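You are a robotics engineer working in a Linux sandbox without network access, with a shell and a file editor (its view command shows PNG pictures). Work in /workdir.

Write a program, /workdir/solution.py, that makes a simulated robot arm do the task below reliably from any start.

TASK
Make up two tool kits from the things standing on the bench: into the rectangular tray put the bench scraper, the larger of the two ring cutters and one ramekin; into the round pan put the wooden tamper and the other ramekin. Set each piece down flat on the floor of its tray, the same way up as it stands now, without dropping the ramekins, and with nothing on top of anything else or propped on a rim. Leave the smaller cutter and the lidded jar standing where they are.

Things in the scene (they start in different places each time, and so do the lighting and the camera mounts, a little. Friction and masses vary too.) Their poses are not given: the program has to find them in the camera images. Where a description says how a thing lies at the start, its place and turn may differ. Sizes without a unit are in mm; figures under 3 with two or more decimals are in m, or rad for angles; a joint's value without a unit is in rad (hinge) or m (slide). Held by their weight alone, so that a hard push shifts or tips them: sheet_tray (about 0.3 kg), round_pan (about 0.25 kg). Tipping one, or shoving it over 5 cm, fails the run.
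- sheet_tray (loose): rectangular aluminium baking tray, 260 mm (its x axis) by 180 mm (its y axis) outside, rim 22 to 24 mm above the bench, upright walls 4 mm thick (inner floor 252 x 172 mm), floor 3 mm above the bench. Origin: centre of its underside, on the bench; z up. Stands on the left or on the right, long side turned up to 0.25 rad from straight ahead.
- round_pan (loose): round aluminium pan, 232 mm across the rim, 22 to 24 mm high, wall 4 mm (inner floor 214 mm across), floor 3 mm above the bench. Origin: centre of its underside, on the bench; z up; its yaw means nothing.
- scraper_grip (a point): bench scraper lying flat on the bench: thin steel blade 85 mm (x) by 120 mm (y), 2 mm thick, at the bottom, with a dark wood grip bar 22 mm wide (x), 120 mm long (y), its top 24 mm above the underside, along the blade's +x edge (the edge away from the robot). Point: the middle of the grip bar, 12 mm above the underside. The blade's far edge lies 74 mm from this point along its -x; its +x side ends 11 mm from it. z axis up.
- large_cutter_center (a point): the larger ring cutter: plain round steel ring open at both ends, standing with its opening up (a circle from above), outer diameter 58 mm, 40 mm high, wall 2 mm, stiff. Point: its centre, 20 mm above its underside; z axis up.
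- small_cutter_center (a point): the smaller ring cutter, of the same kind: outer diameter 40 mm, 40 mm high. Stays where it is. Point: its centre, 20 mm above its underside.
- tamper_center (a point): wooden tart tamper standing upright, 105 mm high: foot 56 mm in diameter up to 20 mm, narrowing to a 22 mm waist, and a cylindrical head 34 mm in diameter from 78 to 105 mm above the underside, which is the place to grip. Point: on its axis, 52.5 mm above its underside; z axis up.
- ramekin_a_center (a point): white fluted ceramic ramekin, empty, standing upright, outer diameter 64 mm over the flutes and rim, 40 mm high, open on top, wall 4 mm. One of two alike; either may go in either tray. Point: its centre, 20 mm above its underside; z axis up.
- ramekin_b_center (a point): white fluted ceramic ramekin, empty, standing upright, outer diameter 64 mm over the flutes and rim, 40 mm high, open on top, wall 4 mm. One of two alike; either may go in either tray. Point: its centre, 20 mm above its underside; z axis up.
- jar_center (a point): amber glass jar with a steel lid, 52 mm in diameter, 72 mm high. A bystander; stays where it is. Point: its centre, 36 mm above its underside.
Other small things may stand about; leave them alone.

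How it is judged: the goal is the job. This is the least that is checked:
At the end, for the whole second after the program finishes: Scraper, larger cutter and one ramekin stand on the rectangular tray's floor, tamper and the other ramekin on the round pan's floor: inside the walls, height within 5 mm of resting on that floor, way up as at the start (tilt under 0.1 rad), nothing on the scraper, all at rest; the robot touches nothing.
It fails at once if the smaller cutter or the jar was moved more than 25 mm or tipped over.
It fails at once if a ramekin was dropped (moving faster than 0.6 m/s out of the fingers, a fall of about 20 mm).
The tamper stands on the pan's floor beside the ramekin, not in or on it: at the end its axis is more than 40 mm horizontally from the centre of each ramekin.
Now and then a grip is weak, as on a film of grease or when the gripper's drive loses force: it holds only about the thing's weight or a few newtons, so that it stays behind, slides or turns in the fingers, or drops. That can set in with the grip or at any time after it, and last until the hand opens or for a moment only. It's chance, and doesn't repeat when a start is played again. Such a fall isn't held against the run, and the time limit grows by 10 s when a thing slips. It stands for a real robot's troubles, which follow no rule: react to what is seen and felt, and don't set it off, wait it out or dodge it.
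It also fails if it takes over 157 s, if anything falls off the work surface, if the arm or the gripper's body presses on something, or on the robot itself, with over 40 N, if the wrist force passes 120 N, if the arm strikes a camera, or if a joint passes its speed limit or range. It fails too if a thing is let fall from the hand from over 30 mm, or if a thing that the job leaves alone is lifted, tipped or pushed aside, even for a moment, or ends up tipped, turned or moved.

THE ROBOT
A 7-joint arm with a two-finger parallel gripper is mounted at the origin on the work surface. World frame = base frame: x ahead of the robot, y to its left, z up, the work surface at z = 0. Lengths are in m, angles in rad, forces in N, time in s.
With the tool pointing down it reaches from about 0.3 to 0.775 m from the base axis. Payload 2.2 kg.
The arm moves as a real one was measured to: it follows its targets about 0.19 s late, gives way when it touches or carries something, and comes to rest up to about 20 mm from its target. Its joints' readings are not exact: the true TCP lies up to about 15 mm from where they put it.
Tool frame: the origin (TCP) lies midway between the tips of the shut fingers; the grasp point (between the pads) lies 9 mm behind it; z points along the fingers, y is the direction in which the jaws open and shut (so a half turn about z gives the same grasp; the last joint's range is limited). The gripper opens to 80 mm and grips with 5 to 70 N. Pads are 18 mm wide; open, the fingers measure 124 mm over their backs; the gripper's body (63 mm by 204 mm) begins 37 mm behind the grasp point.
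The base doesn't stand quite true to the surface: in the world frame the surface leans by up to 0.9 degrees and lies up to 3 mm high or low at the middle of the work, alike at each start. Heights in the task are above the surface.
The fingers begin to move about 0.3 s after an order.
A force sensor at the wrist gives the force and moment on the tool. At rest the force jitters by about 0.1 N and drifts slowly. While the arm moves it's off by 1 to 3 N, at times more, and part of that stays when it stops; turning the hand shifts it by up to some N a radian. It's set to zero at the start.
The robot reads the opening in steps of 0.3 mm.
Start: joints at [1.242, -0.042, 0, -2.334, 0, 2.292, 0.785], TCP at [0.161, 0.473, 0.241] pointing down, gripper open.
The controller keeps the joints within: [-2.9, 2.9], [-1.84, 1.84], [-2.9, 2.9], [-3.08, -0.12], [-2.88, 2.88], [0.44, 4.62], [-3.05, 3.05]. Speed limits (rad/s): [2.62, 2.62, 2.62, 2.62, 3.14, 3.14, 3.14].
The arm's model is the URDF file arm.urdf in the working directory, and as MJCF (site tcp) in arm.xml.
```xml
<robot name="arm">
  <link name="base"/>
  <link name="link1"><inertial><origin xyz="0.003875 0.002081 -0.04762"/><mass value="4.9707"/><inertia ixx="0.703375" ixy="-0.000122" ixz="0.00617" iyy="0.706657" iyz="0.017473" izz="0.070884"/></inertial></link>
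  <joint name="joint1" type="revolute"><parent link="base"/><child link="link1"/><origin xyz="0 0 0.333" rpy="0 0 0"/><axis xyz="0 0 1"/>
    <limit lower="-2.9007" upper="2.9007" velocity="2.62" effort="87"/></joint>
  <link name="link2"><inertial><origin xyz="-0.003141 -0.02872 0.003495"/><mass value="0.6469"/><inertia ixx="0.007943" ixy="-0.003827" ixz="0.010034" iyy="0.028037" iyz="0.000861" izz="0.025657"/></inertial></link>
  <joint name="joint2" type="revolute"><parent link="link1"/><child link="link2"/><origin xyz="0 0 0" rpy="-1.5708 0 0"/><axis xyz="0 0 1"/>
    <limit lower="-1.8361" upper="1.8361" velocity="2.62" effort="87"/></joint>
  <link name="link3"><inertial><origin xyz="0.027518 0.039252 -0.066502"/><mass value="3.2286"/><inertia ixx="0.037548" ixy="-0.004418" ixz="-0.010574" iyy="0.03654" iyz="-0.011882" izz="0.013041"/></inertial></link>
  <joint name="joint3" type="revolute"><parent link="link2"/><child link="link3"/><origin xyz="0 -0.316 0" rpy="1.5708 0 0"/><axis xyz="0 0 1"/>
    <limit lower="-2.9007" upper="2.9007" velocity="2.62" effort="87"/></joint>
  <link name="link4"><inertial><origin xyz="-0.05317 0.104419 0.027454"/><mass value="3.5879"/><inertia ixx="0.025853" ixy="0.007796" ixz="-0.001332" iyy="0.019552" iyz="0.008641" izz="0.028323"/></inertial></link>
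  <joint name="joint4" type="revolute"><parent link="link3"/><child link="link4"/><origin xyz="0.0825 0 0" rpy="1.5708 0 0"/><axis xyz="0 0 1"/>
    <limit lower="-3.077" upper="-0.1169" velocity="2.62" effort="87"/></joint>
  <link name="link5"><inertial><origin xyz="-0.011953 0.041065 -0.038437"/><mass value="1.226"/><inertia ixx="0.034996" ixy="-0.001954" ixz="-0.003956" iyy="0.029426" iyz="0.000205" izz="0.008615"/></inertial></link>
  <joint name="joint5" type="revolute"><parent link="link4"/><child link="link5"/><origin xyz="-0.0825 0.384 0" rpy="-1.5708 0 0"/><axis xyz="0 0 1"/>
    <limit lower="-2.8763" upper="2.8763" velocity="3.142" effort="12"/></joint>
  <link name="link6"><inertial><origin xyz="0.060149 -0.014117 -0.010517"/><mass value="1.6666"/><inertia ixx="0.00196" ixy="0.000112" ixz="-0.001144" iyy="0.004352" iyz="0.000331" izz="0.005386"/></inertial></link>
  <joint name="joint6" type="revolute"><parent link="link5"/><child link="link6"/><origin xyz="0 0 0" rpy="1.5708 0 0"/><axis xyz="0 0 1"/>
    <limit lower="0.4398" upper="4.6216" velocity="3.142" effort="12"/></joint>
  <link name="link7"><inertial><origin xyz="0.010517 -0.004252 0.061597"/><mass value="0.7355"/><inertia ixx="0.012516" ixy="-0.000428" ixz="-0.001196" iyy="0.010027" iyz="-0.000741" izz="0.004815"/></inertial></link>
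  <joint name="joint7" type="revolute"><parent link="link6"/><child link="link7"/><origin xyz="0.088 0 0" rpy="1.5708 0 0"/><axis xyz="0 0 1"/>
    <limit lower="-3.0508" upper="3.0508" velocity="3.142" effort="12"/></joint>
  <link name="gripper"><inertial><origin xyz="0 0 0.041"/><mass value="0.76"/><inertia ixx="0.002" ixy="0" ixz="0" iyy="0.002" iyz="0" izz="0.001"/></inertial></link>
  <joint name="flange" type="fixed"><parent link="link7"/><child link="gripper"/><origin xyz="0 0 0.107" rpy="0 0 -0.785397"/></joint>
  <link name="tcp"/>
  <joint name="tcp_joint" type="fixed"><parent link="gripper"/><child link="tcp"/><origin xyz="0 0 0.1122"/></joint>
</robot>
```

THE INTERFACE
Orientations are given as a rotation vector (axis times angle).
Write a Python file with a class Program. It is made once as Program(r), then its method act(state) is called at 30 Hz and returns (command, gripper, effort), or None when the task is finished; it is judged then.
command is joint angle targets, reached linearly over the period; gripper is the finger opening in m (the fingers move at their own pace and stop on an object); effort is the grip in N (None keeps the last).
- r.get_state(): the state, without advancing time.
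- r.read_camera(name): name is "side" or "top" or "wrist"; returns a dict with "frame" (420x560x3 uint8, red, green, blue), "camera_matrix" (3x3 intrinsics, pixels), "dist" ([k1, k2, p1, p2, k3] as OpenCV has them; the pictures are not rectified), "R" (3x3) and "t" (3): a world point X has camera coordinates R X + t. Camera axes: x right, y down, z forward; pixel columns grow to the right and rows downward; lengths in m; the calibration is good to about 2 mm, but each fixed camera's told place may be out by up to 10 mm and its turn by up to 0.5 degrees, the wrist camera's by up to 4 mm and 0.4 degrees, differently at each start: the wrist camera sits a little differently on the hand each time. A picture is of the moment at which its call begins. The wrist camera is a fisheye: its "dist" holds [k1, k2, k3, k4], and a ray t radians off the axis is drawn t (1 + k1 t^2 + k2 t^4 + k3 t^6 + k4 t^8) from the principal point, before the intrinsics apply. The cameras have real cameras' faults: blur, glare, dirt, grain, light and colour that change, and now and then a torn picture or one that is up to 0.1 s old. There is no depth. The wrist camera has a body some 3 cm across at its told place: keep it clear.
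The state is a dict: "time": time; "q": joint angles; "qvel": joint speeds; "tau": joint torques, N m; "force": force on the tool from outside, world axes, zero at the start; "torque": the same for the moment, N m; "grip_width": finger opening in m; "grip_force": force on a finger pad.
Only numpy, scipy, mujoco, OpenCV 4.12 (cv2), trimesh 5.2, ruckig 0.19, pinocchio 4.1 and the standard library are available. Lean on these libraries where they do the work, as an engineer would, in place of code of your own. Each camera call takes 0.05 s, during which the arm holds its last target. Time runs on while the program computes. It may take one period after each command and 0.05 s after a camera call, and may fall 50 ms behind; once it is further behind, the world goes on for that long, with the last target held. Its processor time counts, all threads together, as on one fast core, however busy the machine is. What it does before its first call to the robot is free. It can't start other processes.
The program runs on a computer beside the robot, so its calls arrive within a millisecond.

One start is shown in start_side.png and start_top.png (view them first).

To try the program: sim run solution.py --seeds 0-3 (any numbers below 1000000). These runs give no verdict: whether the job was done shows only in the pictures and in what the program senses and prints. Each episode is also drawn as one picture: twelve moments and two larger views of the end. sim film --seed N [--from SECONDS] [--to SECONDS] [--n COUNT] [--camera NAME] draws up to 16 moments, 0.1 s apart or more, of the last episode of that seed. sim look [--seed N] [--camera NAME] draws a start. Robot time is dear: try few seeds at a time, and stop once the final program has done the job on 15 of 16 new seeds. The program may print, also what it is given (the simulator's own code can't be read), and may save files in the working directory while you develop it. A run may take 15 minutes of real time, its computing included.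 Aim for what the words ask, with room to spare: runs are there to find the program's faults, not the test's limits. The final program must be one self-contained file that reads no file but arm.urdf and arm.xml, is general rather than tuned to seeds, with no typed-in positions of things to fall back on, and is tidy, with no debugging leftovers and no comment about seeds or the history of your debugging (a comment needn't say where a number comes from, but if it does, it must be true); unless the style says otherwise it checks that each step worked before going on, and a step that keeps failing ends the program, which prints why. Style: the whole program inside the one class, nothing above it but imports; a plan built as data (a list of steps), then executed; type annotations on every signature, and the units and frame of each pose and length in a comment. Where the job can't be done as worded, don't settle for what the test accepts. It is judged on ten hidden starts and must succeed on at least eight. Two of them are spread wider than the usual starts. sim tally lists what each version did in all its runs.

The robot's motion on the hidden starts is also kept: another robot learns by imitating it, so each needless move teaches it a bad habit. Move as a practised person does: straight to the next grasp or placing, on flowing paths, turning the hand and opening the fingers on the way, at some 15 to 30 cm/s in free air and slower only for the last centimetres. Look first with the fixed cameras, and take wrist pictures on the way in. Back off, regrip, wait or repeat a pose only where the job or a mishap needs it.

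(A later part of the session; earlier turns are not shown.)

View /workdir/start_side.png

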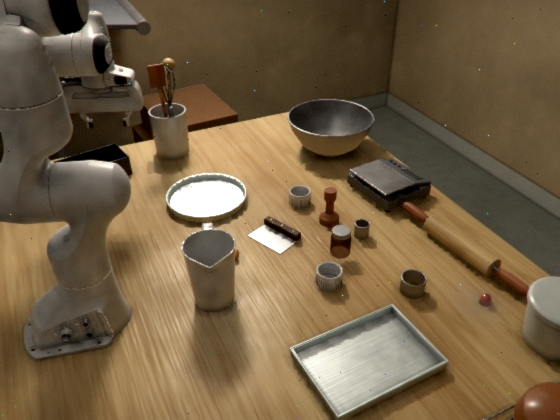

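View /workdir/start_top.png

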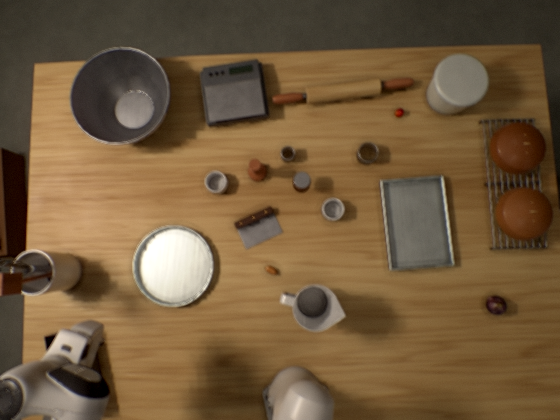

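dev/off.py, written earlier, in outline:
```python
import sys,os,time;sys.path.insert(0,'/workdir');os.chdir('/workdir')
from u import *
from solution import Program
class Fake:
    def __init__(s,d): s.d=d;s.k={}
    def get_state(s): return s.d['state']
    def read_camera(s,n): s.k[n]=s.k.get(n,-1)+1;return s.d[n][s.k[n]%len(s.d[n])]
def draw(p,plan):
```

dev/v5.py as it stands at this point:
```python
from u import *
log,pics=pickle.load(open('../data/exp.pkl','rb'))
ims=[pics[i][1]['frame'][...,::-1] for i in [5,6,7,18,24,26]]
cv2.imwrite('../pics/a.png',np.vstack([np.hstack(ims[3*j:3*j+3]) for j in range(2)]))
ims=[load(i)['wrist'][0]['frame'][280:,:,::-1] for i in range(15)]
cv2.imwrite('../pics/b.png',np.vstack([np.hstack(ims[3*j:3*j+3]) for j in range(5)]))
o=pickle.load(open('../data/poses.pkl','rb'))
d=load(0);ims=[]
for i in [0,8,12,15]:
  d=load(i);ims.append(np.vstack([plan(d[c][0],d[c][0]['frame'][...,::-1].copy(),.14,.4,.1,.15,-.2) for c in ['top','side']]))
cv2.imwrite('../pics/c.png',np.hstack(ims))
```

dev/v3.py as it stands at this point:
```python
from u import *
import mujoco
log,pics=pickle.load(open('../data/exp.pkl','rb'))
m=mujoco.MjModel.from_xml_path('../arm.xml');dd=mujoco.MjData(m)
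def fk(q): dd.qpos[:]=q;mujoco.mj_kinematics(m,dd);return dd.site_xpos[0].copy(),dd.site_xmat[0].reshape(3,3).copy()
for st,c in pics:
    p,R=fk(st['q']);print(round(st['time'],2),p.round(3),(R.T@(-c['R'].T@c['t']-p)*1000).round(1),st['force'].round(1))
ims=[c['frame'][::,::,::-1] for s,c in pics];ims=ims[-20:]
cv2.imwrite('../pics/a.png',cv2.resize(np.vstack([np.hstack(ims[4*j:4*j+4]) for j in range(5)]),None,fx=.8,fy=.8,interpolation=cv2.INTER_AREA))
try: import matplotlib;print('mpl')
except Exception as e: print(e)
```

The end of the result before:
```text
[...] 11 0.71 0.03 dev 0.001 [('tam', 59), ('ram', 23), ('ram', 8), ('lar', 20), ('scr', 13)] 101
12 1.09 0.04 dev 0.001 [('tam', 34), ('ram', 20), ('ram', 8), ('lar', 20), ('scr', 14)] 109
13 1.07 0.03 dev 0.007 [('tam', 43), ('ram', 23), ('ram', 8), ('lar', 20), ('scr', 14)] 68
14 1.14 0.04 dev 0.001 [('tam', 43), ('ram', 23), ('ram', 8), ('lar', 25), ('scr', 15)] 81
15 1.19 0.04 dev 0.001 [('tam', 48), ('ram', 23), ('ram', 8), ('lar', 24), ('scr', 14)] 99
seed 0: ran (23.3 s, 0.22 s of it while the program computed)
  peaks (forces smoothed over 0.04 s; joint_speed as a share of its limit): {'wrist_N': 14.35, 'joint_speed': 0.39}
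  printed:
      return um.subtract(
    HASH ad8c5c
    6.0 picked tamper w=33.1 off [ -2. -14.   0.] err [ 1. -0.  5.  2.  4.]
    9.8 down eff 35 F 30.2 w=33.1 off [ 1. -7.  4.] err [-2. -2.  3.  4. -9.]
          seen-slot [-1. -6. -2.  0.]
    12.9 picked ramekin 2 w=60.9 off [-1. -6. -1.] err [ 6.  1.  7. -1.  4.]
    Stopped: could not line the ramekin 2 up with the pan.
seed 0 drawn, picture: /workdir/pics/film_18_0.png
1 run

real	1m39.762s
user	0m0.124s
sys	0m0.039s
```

```bash
cd /workdir/dev; cat > an.py <<'E'
from off import *
def read(i):
    L=[];f=open(f'/workdir/data/r{i}.pkl','rb')
    while True:
        try: L.append(pickle.load(f))
        except Exception: return L
def overlay(p,c,name,pose,col=(0,255,0),im=None):
    if im is None: im=c['frame'][...,::-1].copy()
    e=p.outlines[p.kind_name(name),'wrist'][0][:,:3].astype(float);eye=-c['R'].T@c['t']
    yaw=np.arctan2(eye[1]-pose[1],eye[0]-pose[0]) if p.kind(name).radius else pose[3]
    X=np.c_[p.turned(e,yaw),e[:,2]]+pose[:3]
    for u in proj(c,X): cv2.circle(im,tuple(np.round(u).astype(int)),2,col,-1)
    return im
def sheet(ims,fn='pics/b.png',n=4,f=.8):
    ims=ims+[ims[0]*0]*(-len(ims)%n)
    cv2.imwrite(fn,cv2.resize(np.vstack([np.hstack(ims[j:j+n]) for j in range(0,len(ims),n)]),None,fx=f,fy=f,interpolation=cv2.INTER_AREA))
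if __name__=='__main__':
    L=read(sys.argv[1]);t0,t1=(float(sys.argv[2]),float(sys.argv[3])) if len(sys.argv)>2 else (0,999)
    T=[l for l in L if l[0]=='tick' and t0<l[1]['time']<t1];t=np.array([l[1]['time'] for l in T]);R=np.array([l[2] for l in T]);H=np.array([l[4] for l in T])
    Rd=np.stack([np.interp(t-.13,t,R[:,k]) for k in range(5)],1)
    plot(t,[('z hand/ref/target',np.c_[H[:,2],R[:,2],[l[3][2] for l in T]]),('vel',np.gradient(H[:,:3],t,axis=0)),('err mm',(H-Rd)[:,:3]*1000),('yaw',H[:,3:]),('F',[l[1]['force'] for l in T]),('w, gripF',[[l[1]['grip_width']*1000,l[1]['grip_force']] for l in T])],'pics/a.png')
    p=Program(Fake(load(0)));ims=[]
    for l in L:
        if l[0]=='pic': pic=l
        if l[0]=='fix' and t0<pic[2]['time']<t1:
            if len(sys.argv)>4: print('%.2f'%pic[2]['time'],l[1],l[3],(l[4][0]*1000).round(1),'%.2f'%l[4][1],p.forward(pic[2]['q'])[0])
            im=overlay(p,pic[3],l[1],l[4][0]);cv2.putText(im,'%.1f %.2f'%(pic[2]['time'],l[4][1]),(5,25),0,.8,(255,0,0),2);ims.append(im)
    if ims: sheet([ims[i] for i in np.unique(np.linspace(0,len(ims)-1,16).astype(int))])
E
python3 an.py 0 0 16.5 v
```

View /workdir/pics/a.png

View /workdir/pics/b.png

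```text
3.52 tamper 0.036 [ 670.8 -233.4   -1.2    0. ] 0.25 [ 0.56  -0.093  0.15 ]
3.70 tamper 0.036 [ 667.7 -234.1   -2.4    0. ] 0.38 [ 0.585 -0.131  0.149]
3.88 tamper 0.036 [ 665.6 -231.6    0.6    0. ] 0.53 [ 0.61  -0.168  0.141]
4.07 tamper 0.036 [ 668.5 -238.9   -3.3    0. ] 0.57 [ 0.638 -0.207  0.132]
4.25 tamper 0.036 [ 662.6 -231.4   -1.2    0. ] 0.60 [ 0.662 -0.235  0.126]
4.43 tamper 0.012 [ 663.2 -230.6    0.9    0. ] 0.67 [ 0.668 -0.237  0.111]
4.62 tamper 0.012 [ 661.9 -230.9    0.3    0. ] 0.66 [ 0.669 -0.228  0.109]
4.80 tamper 0.012 [ 662.  -231.4   -0.5    0. ] 0.64 [ 0.668 -0.228  0.119]
8.12 pan 0.036 [551.5 324.4  -0.9   0. ] 0.42 [0.624 0.137 0.195]
8.30 pan 0.036 [554.5 326.2   4.8   0. ] 0.55 [0.62  0.185 0.173]
8.48 pan 0.036 [556.3 330.4   4.7   0. ] 0.54 [0.615 0.235 0.15 ]
8.67 pan 0.036 [558.3 331.9   5.3   0. ] 0.44 [0.612 0.281 0.135]
8.85 pan 0.012 [554.6 334.    2.4   0. ] 0.47 [0.608 0.305 0.124]
9.03 pan 0.012 [554.7 333.3   3.8   0. ] 0.44 [0.609 0.303 0.116]
9.22 pan 0.012 [554.9 333.    3.8   0. ] 0.51 [0.611 0.302 0.116]
10.53 tamper 0.012 [606.7 305.5   5.    0. ] 0.73 [0.609 0.312 0.097]
11.25 ramekin 2 0.036 [587.1  96.9   6.8   0. ] 0.69 [0.597 0.253 0.142]
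11.43 ramekin 2 0.036 [585.3  96.    6.8   0. ] 0.65 [0.596 0.203 0.142]
11.62 ramekin 2 0.036 [580.1  93.9  -1.6   0. ] 0.73 [0.593 0.155 0.15 ]
11.80 ramekin 2 0.012 [579.2  95.9  -1.4   0. ] 0.66 [0.586 0.114 0.136]
14.15 pan 0.036 [550.  335.7  -5.6   0. ] 0.27 [0.546 0.165 0.091]
14.33 pan 0.036 [547.  330.2 -17.9   0. ] 0.27 [0.547 0.209 0.102]
14.52 pan 0.036 [559.9 327.1 -18.2   0. ] 0.32 [0.535 0.243 0.098]
14.70 pan 0.036 [551.5 328.3 -20.    0. ] 0.32 [0.518 0.281 0.083]
14.88 pan 0.036 [555.6 327.2 -21.8   0. ] 0.26 [0.509 0.316 0.077]
15.07 pan 0.036 [547.  331.6 -28.7   0. ] 0.29 [0.509 0.318 0.069]
15.25 pan 0.036 [555.3 333.4 -28.4   0. ] 0.27 [0.511 0.302 0.064]
15.43 pan 0.036 [555.  328.7 -24.8   0. ] 0.25 [0.511 0.303 0.066]
15.62 pan 0.036 [555.7 331.1 -19.1   0. ] 0.28 [0.507 0.31  0.068]
15.80 pan 0.036 [555.7 329.  -20.6   0. ] 0.29 [0.508 0.31  0.068]
15.98 pan 0.036 [555.7 326.  -23.3   0. ] 0.27 [0.508 0.308 0.068]
16.17 pan 0.036 [549.9 328.4 -30.2   0. ] 0.27 [0.508 0.308 0.067]
16.35 pan 0.036 [549.6 327.9 -31.1   0. ] 0.27 [0.507 0.308 0.068]
```

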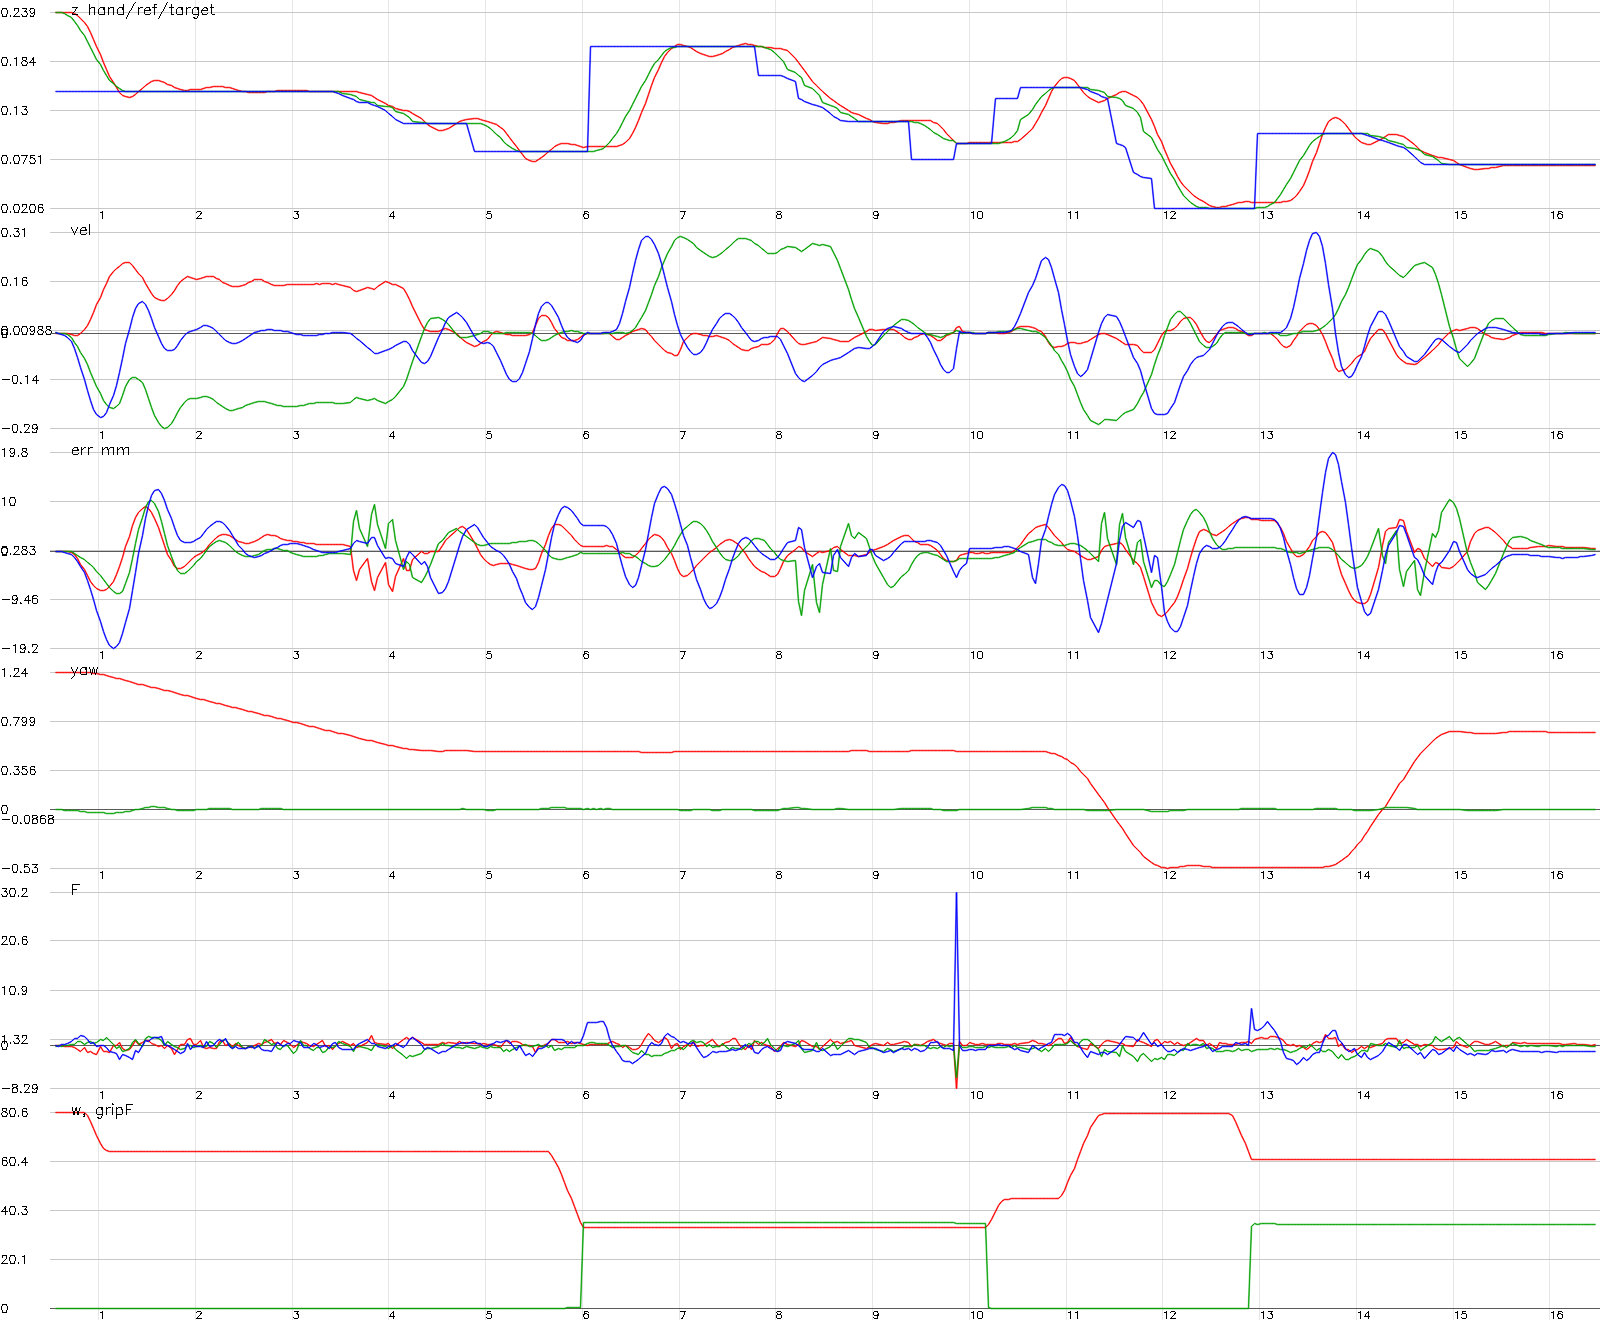

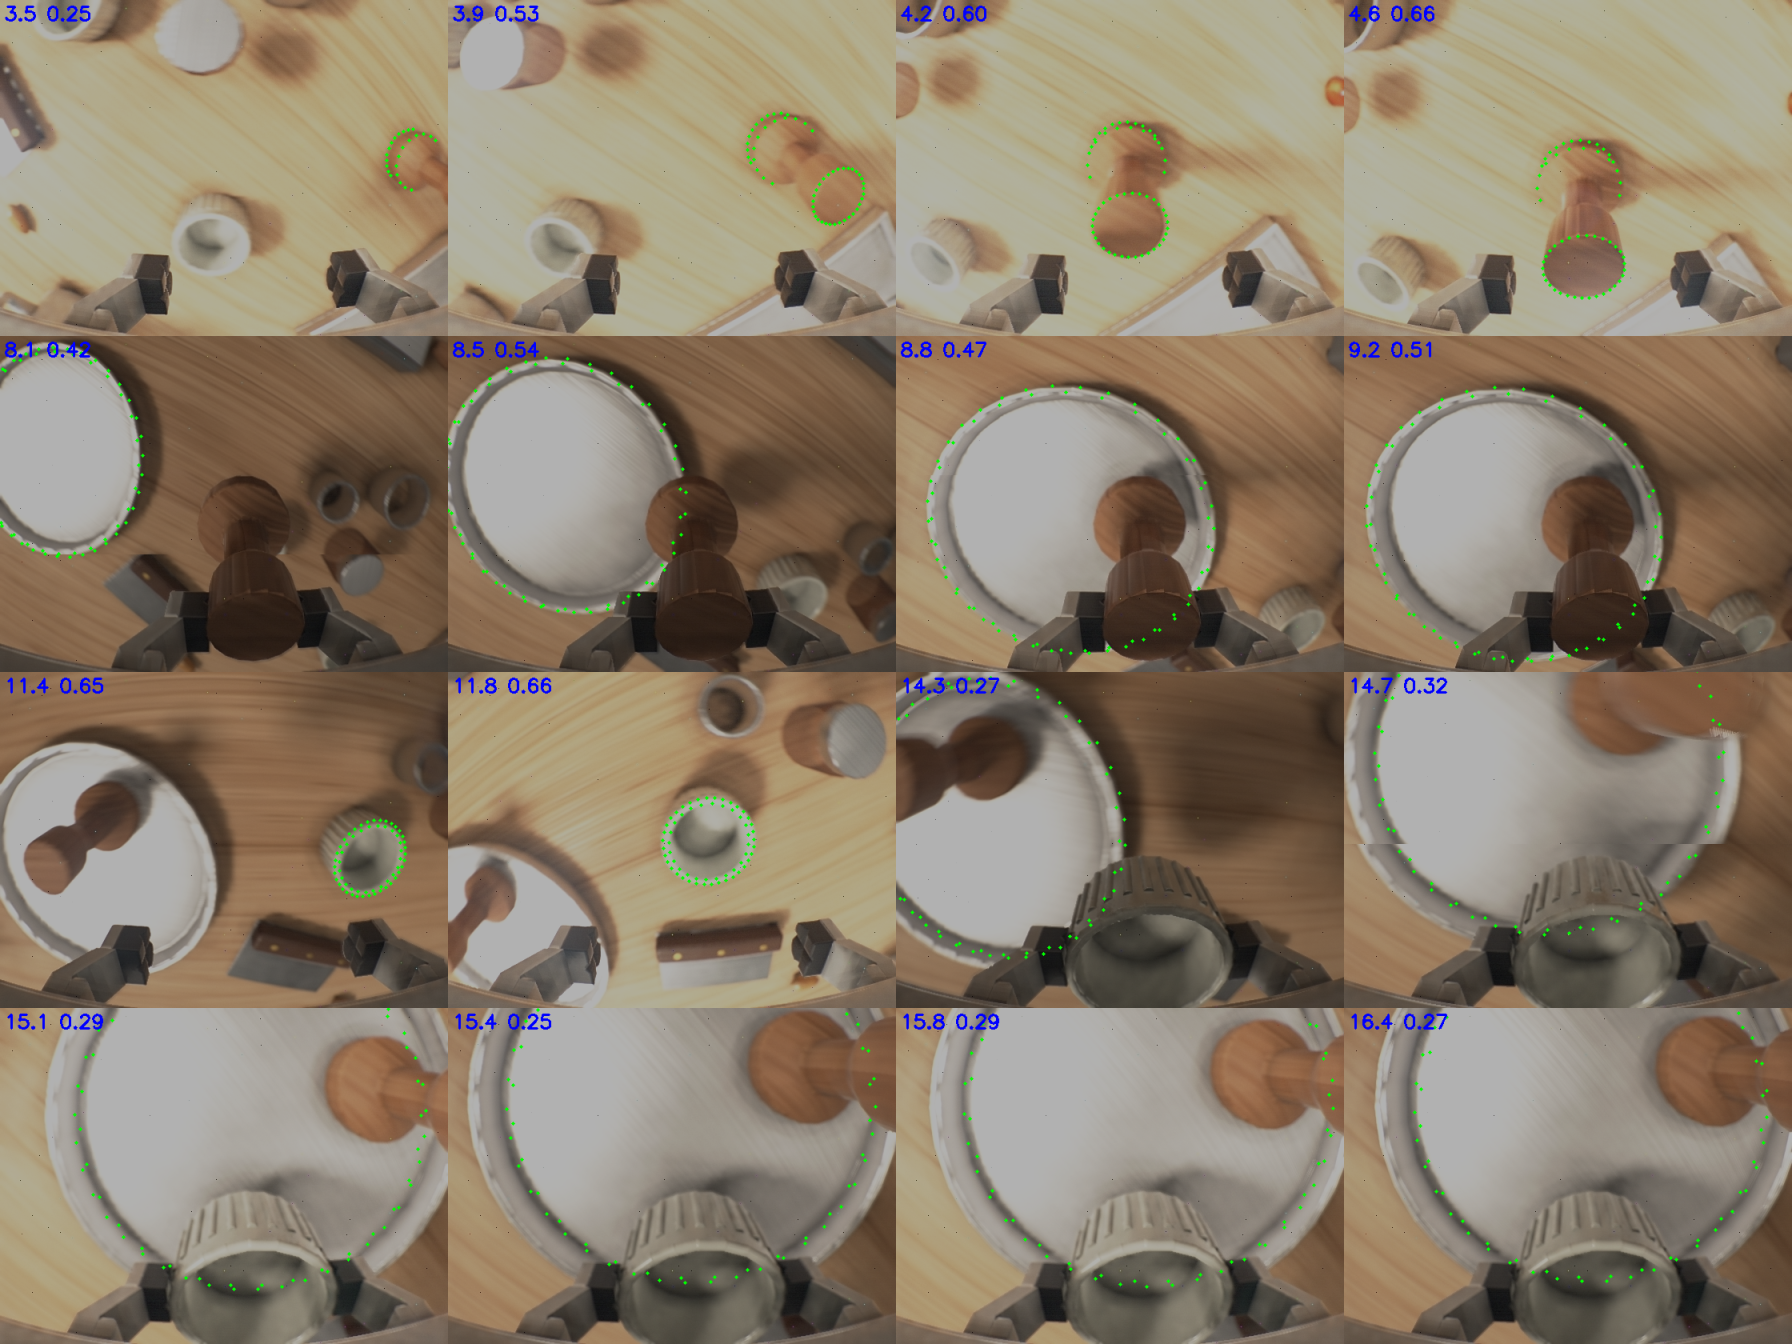

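```bash
cd /workdir/dev; cat > idn.py <<'E'
from an import *
import mujoco
from scipy.ndimage import gaussian_filter1d as gf
np.set_printoptions(precision=2,suppress=True)
def sets():
    log,_=pickle.load(open('data/exp.pkl','rb'));S=[[(l[0],l[2]) for l in log]]
    S.append([(l[1],l[5][0]) for l in read(0) if l[0]=='tick' and l[5] is not None]);return S
m=mujoco.MjModel.from_xml_path('arm.xml');d=mujoco.MjData(m)
def cmd_at(t,C,tq):
    # command k is issued at t[k+1]-1/30 and reached at t[k+1]
    tt=np.c_[t[1:]-1/30+1e-6,t[1:]].ravel();CC=np.stack([np.vstack([C[:1],C[:-2]]),C[:-1]],1).reshape(-1,7)
    return np.stack([np.interp(tq,tt,CC[:,k]) for k in range(7)],1)
if __name__=='__main__':
  D=[]
  for S in sets():
    t=np.array([s['time'] for s,c in S]);Q,V,T=[np.array([s[k] for s,c in S]) for k in ['q','qvel','tau']];C=np.array([c for s,c in S])
    G=[];MA=[];A=gf(np.gradient(V,t,axis=0),.7,axis=0)
    for q,v,a in zip(Q,V,A):
        d.qpos[:]=q;d.qvel[:]=v;mujoco.mj_forward(m,d);G.append(d.qfrc_bias.copy());r=np.zeros(7);mujoco.mj_mulM(m,d,r,a);MA.append(r)
    D.append((t,Q,V,T-G,C,np.array(MA)))
  for k in [0,1,3,5,6]:
    for dl in [0,.02,.04,.06,.08,.1]:
        E=np.concatenate([cmd_at(t,C,t-dl)-Q for t,Q,V,T,C,MA in D]);V,T,MA=[np.concatenate([x[i] for x in D]) for i in(2,3,5)];mk=abs(V[:,k])>.02
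        X=np.c_[V[:,k],np.sign(V[:,k]),MA[:,k],1+0*V[:,k]][mk];c=np.linalg.lstsq(X,E[mk,k],rcond=None)[0]
        X2=np.c_[E[:,k],V[:,k],np.sign(V[:,k]),1+0*V[:,k]][mk];c2=np.linalg.lstsq(X2,T[mk,k],rcond=None)[0]
        print(k+1,dl,'e~v,sgn,Ma,1',c*1000,'%.1f'%((X@c-E[mk,k]).std()*1000),'| tau~e,v,sgn,1',c2,'%.2f / %.2f'%((X2@c2-T[mk,k]).std(),T[mk,k].std()))
E
python3 idn.py
```

```text
1 0 e~v,sgn,Ma,1 [188.47   7.37   8.87  -3.22] 6.9 | tau~e,v,sgn,1 [ 80.82 -15.41   0.11   0.1 ] 0.79 / 1.41
1 0.02 e~v,sgn,Ma,1 [168.24   7.22   7.66  -3.03] 6.3 | tau~e,v,sgn,1 [ 88.18 -15.01   0.07   0.11] 0.84 / 1.41
1 0.04 e~v,sgn,Ma,1 [148.32   7.05   6.5   -2.84] 6.0 | tau~e,v,sgn,1 [ 95.79 -14.38   0.03   0.12] 0.88 / 1.41
1 0.06 e~v,sgn,Ma,1 [128.95   6.83   5.44  -2.67] 5.4 | tau~e,v,sgn,1 [115.63 -15.08  -0.09   0.15] 0.83 / 1.41
1 0.08 e~v,sgn,Ma,1 [109.93   6.63   4.22  -2.51] 5.1 | tau~e,v,sgn,1 [124.51 -13.85  -0.13   0.16] 0.91 / 1.41
1 0.1 e~v,sgn,Ma,1 [90.4   6.44  3.08 -2.36] 5.6 | tau~e,v,sgn,1 [96.44 -8.85  0.06  0.08] 1.09 / 1.41
2 0 e~v,sgn,Ma,1 [237.76  16.98  11.57 -16.69] 18.5 | tau~e,v,sgn,1 [ 54.56 -12.79   0.28  -0.99] 1.27 / 2.35
2 0.02 e~v,sgn,Ma,1 [221.54  16.73  10.06 -17.  ] 15.8 | tau~e,v,sgn,1 [ 63.53 -13.89   0.14  -0.82] 1.26 / 2.35
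2 0.04 e~v,sgn,Ma,1 [205.32  16.44   8.59 -17.24] 13.5 | tau~e,v,sgn,1 [ 74.33 -15.07  -0.02  -0.62] 1.26 / 2.35
2 0.06 e~v,sgn,Ma,1 [189.09  16.06   7.22 -17.36] 11.6 | tau~e,v,sgn,1 [ 88.03 -16.46  -0.21  -0.37] 1.26 / 2.35
2 0.08 e~v,sgn,Ma,1 [172.9   15.59   5.91 -17.39] 10.0 | tau~e,v,sgn,1 [102.47 -17.55  -0.39  -0.12] 1.30 / 2.35
2 0.1 e~v,sgn,Ma,1 [155.99  15.09   4.57 -17.47] 9.2 | tau~e,v,sgn,1 [111.51 -17.3   -0.46   0.04] 1.45 / 2.35
4 0 e~v,sgn,Ma,1 [251.55  15.86   7.77  -5.45] 28.2 | tau~e,v,sgn,1 [ 7.93 -2.35  0.99  0.75] 0.95 / 1.41
4 0.02 e~v,sgn,Ma,1 [231.83  16.6    6.32  -5.82] 24.2 | tau~e,v,sgn,1 [ 8.72 -2.38  0.97  0.75] 0.95 / 1.41
4 0.04 e~v,sgn,Ma,1 [212.27  17.27   4.85  -6.16] 20.8 | tau~e,v,sgn,1 [ 9.28 -2.33  0.96  0.76] 0.95 / 1.41
4 0.06 e~v,sgn,Ma,1 [192.98  17.79   3.34  -6.44] 17.8 | tau~e,v,sgn,1 [ 9.51 -2.2   0.95  0.77] 0.96 / 1.41
4 0.08 e~v,sgn,Ma,1 [173.98  18.18   1.8   -6.61] 15.4 | tau~e,v,sgn,1 [ 7.09 -1.6   1.    0.75] 0.97 / 1.41
4 0.1 e~v,sgn,Ma,1 [154.38  18.52   0.3   -6.79] 13.8 | tau~e,v,sgn,1 [ 0.88 -0.51  1.11  0.71] 0.97 / 1.41
6 0 e~v,sgn,Ma,1 [ 142.13   34.94 -161.39   -6.76] 19.1 | tau~e,v,sgn,1 [-1.65  0.23  0.92 -0.04] 0.11 / 0.85
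6 0.02 e~v,sgn,Ma,1 [ 133.58   33.41 -136.91   -6.92] 16.3 | tau~e,v,sgn,1 [-1.91  0.25  0.92 -0.05] 0.11 / 0.85
6 0.04 e~v,sgn,Ma,1 [ 124.18   31.99 -113.83   -7.06] 13.8 | tau~e,v,sgn,1 [-2.18  0.27  0.93 -0.05] 0.11 / 0.85
6 0.06 e~v,sgn,Ma,1 [113.05  30.78 -93.52  -7.17] 11.7 | tau~e,v,sgn,1 [-2.42  0.27  0.93 -0.05] 0.11 / 0.85
6 0.08 e~v,sgn,Ma,1 [100.75  29.61 -74.95  -7.31] 10.2 | tau~e,v,sgn,1 [-2.49  0.24  0.93 -0.05] 0.11 / 0.85
6 0.1 e~v,sgn,Ma,1 [ 87.51  28.39 -56.83  -7.49] 9.5 | tau~e,v,sgn,1 [-2.18  0.18  0.92 -0.05] 0.12 / 0.85
7 0 e~v,sgn,Ma,1 [190.48  15.77 212.48   2.85] 11.1 | tau~e,v,sgn,1 [ 1.12 -0.27  0.45 -0.  ] 0.07 / 0.45
7 0.02 e~v,sgn,Ma,1 [167.96  16.43 173.2    2.83] 10.0 | tau~e,v,sgn,1 [ 1.17 -0.25  0.44 -0.  ] 0.07 / 0.45
7 0.04 e~v,sgn,Ma,1 [146.48  16.83 128.93   2.83] 9.1 | tau~e,v,sgn,1 [ 1.23 -0.24  0.44 -0.  ] 0.07 / 0.45
7 0.06 e~v,sgn,Ma,1 [127.04  16.73  74.55   2.88] 7.7 | tau~e,v,sgn,1 [ 1.74 -0.28  0.43 -0.01] 0.07 / 0.45
7 0.08 e~v,sgn,Ma,1 [108.32  16.51   1.24   2.93] 7.2 | tau~e,v,sgn,1 [-0.96  0.05  0.48  0.  ] 0.07 / 0.45
7 0.1 e~v,sgn,Ma,1 [ 87.94  16.57 -62.27   2.93] 7.3 | tau~e,v,sgn,1 [-4.37  0.33  0.54  0.01] 0.06 / 0.45
```

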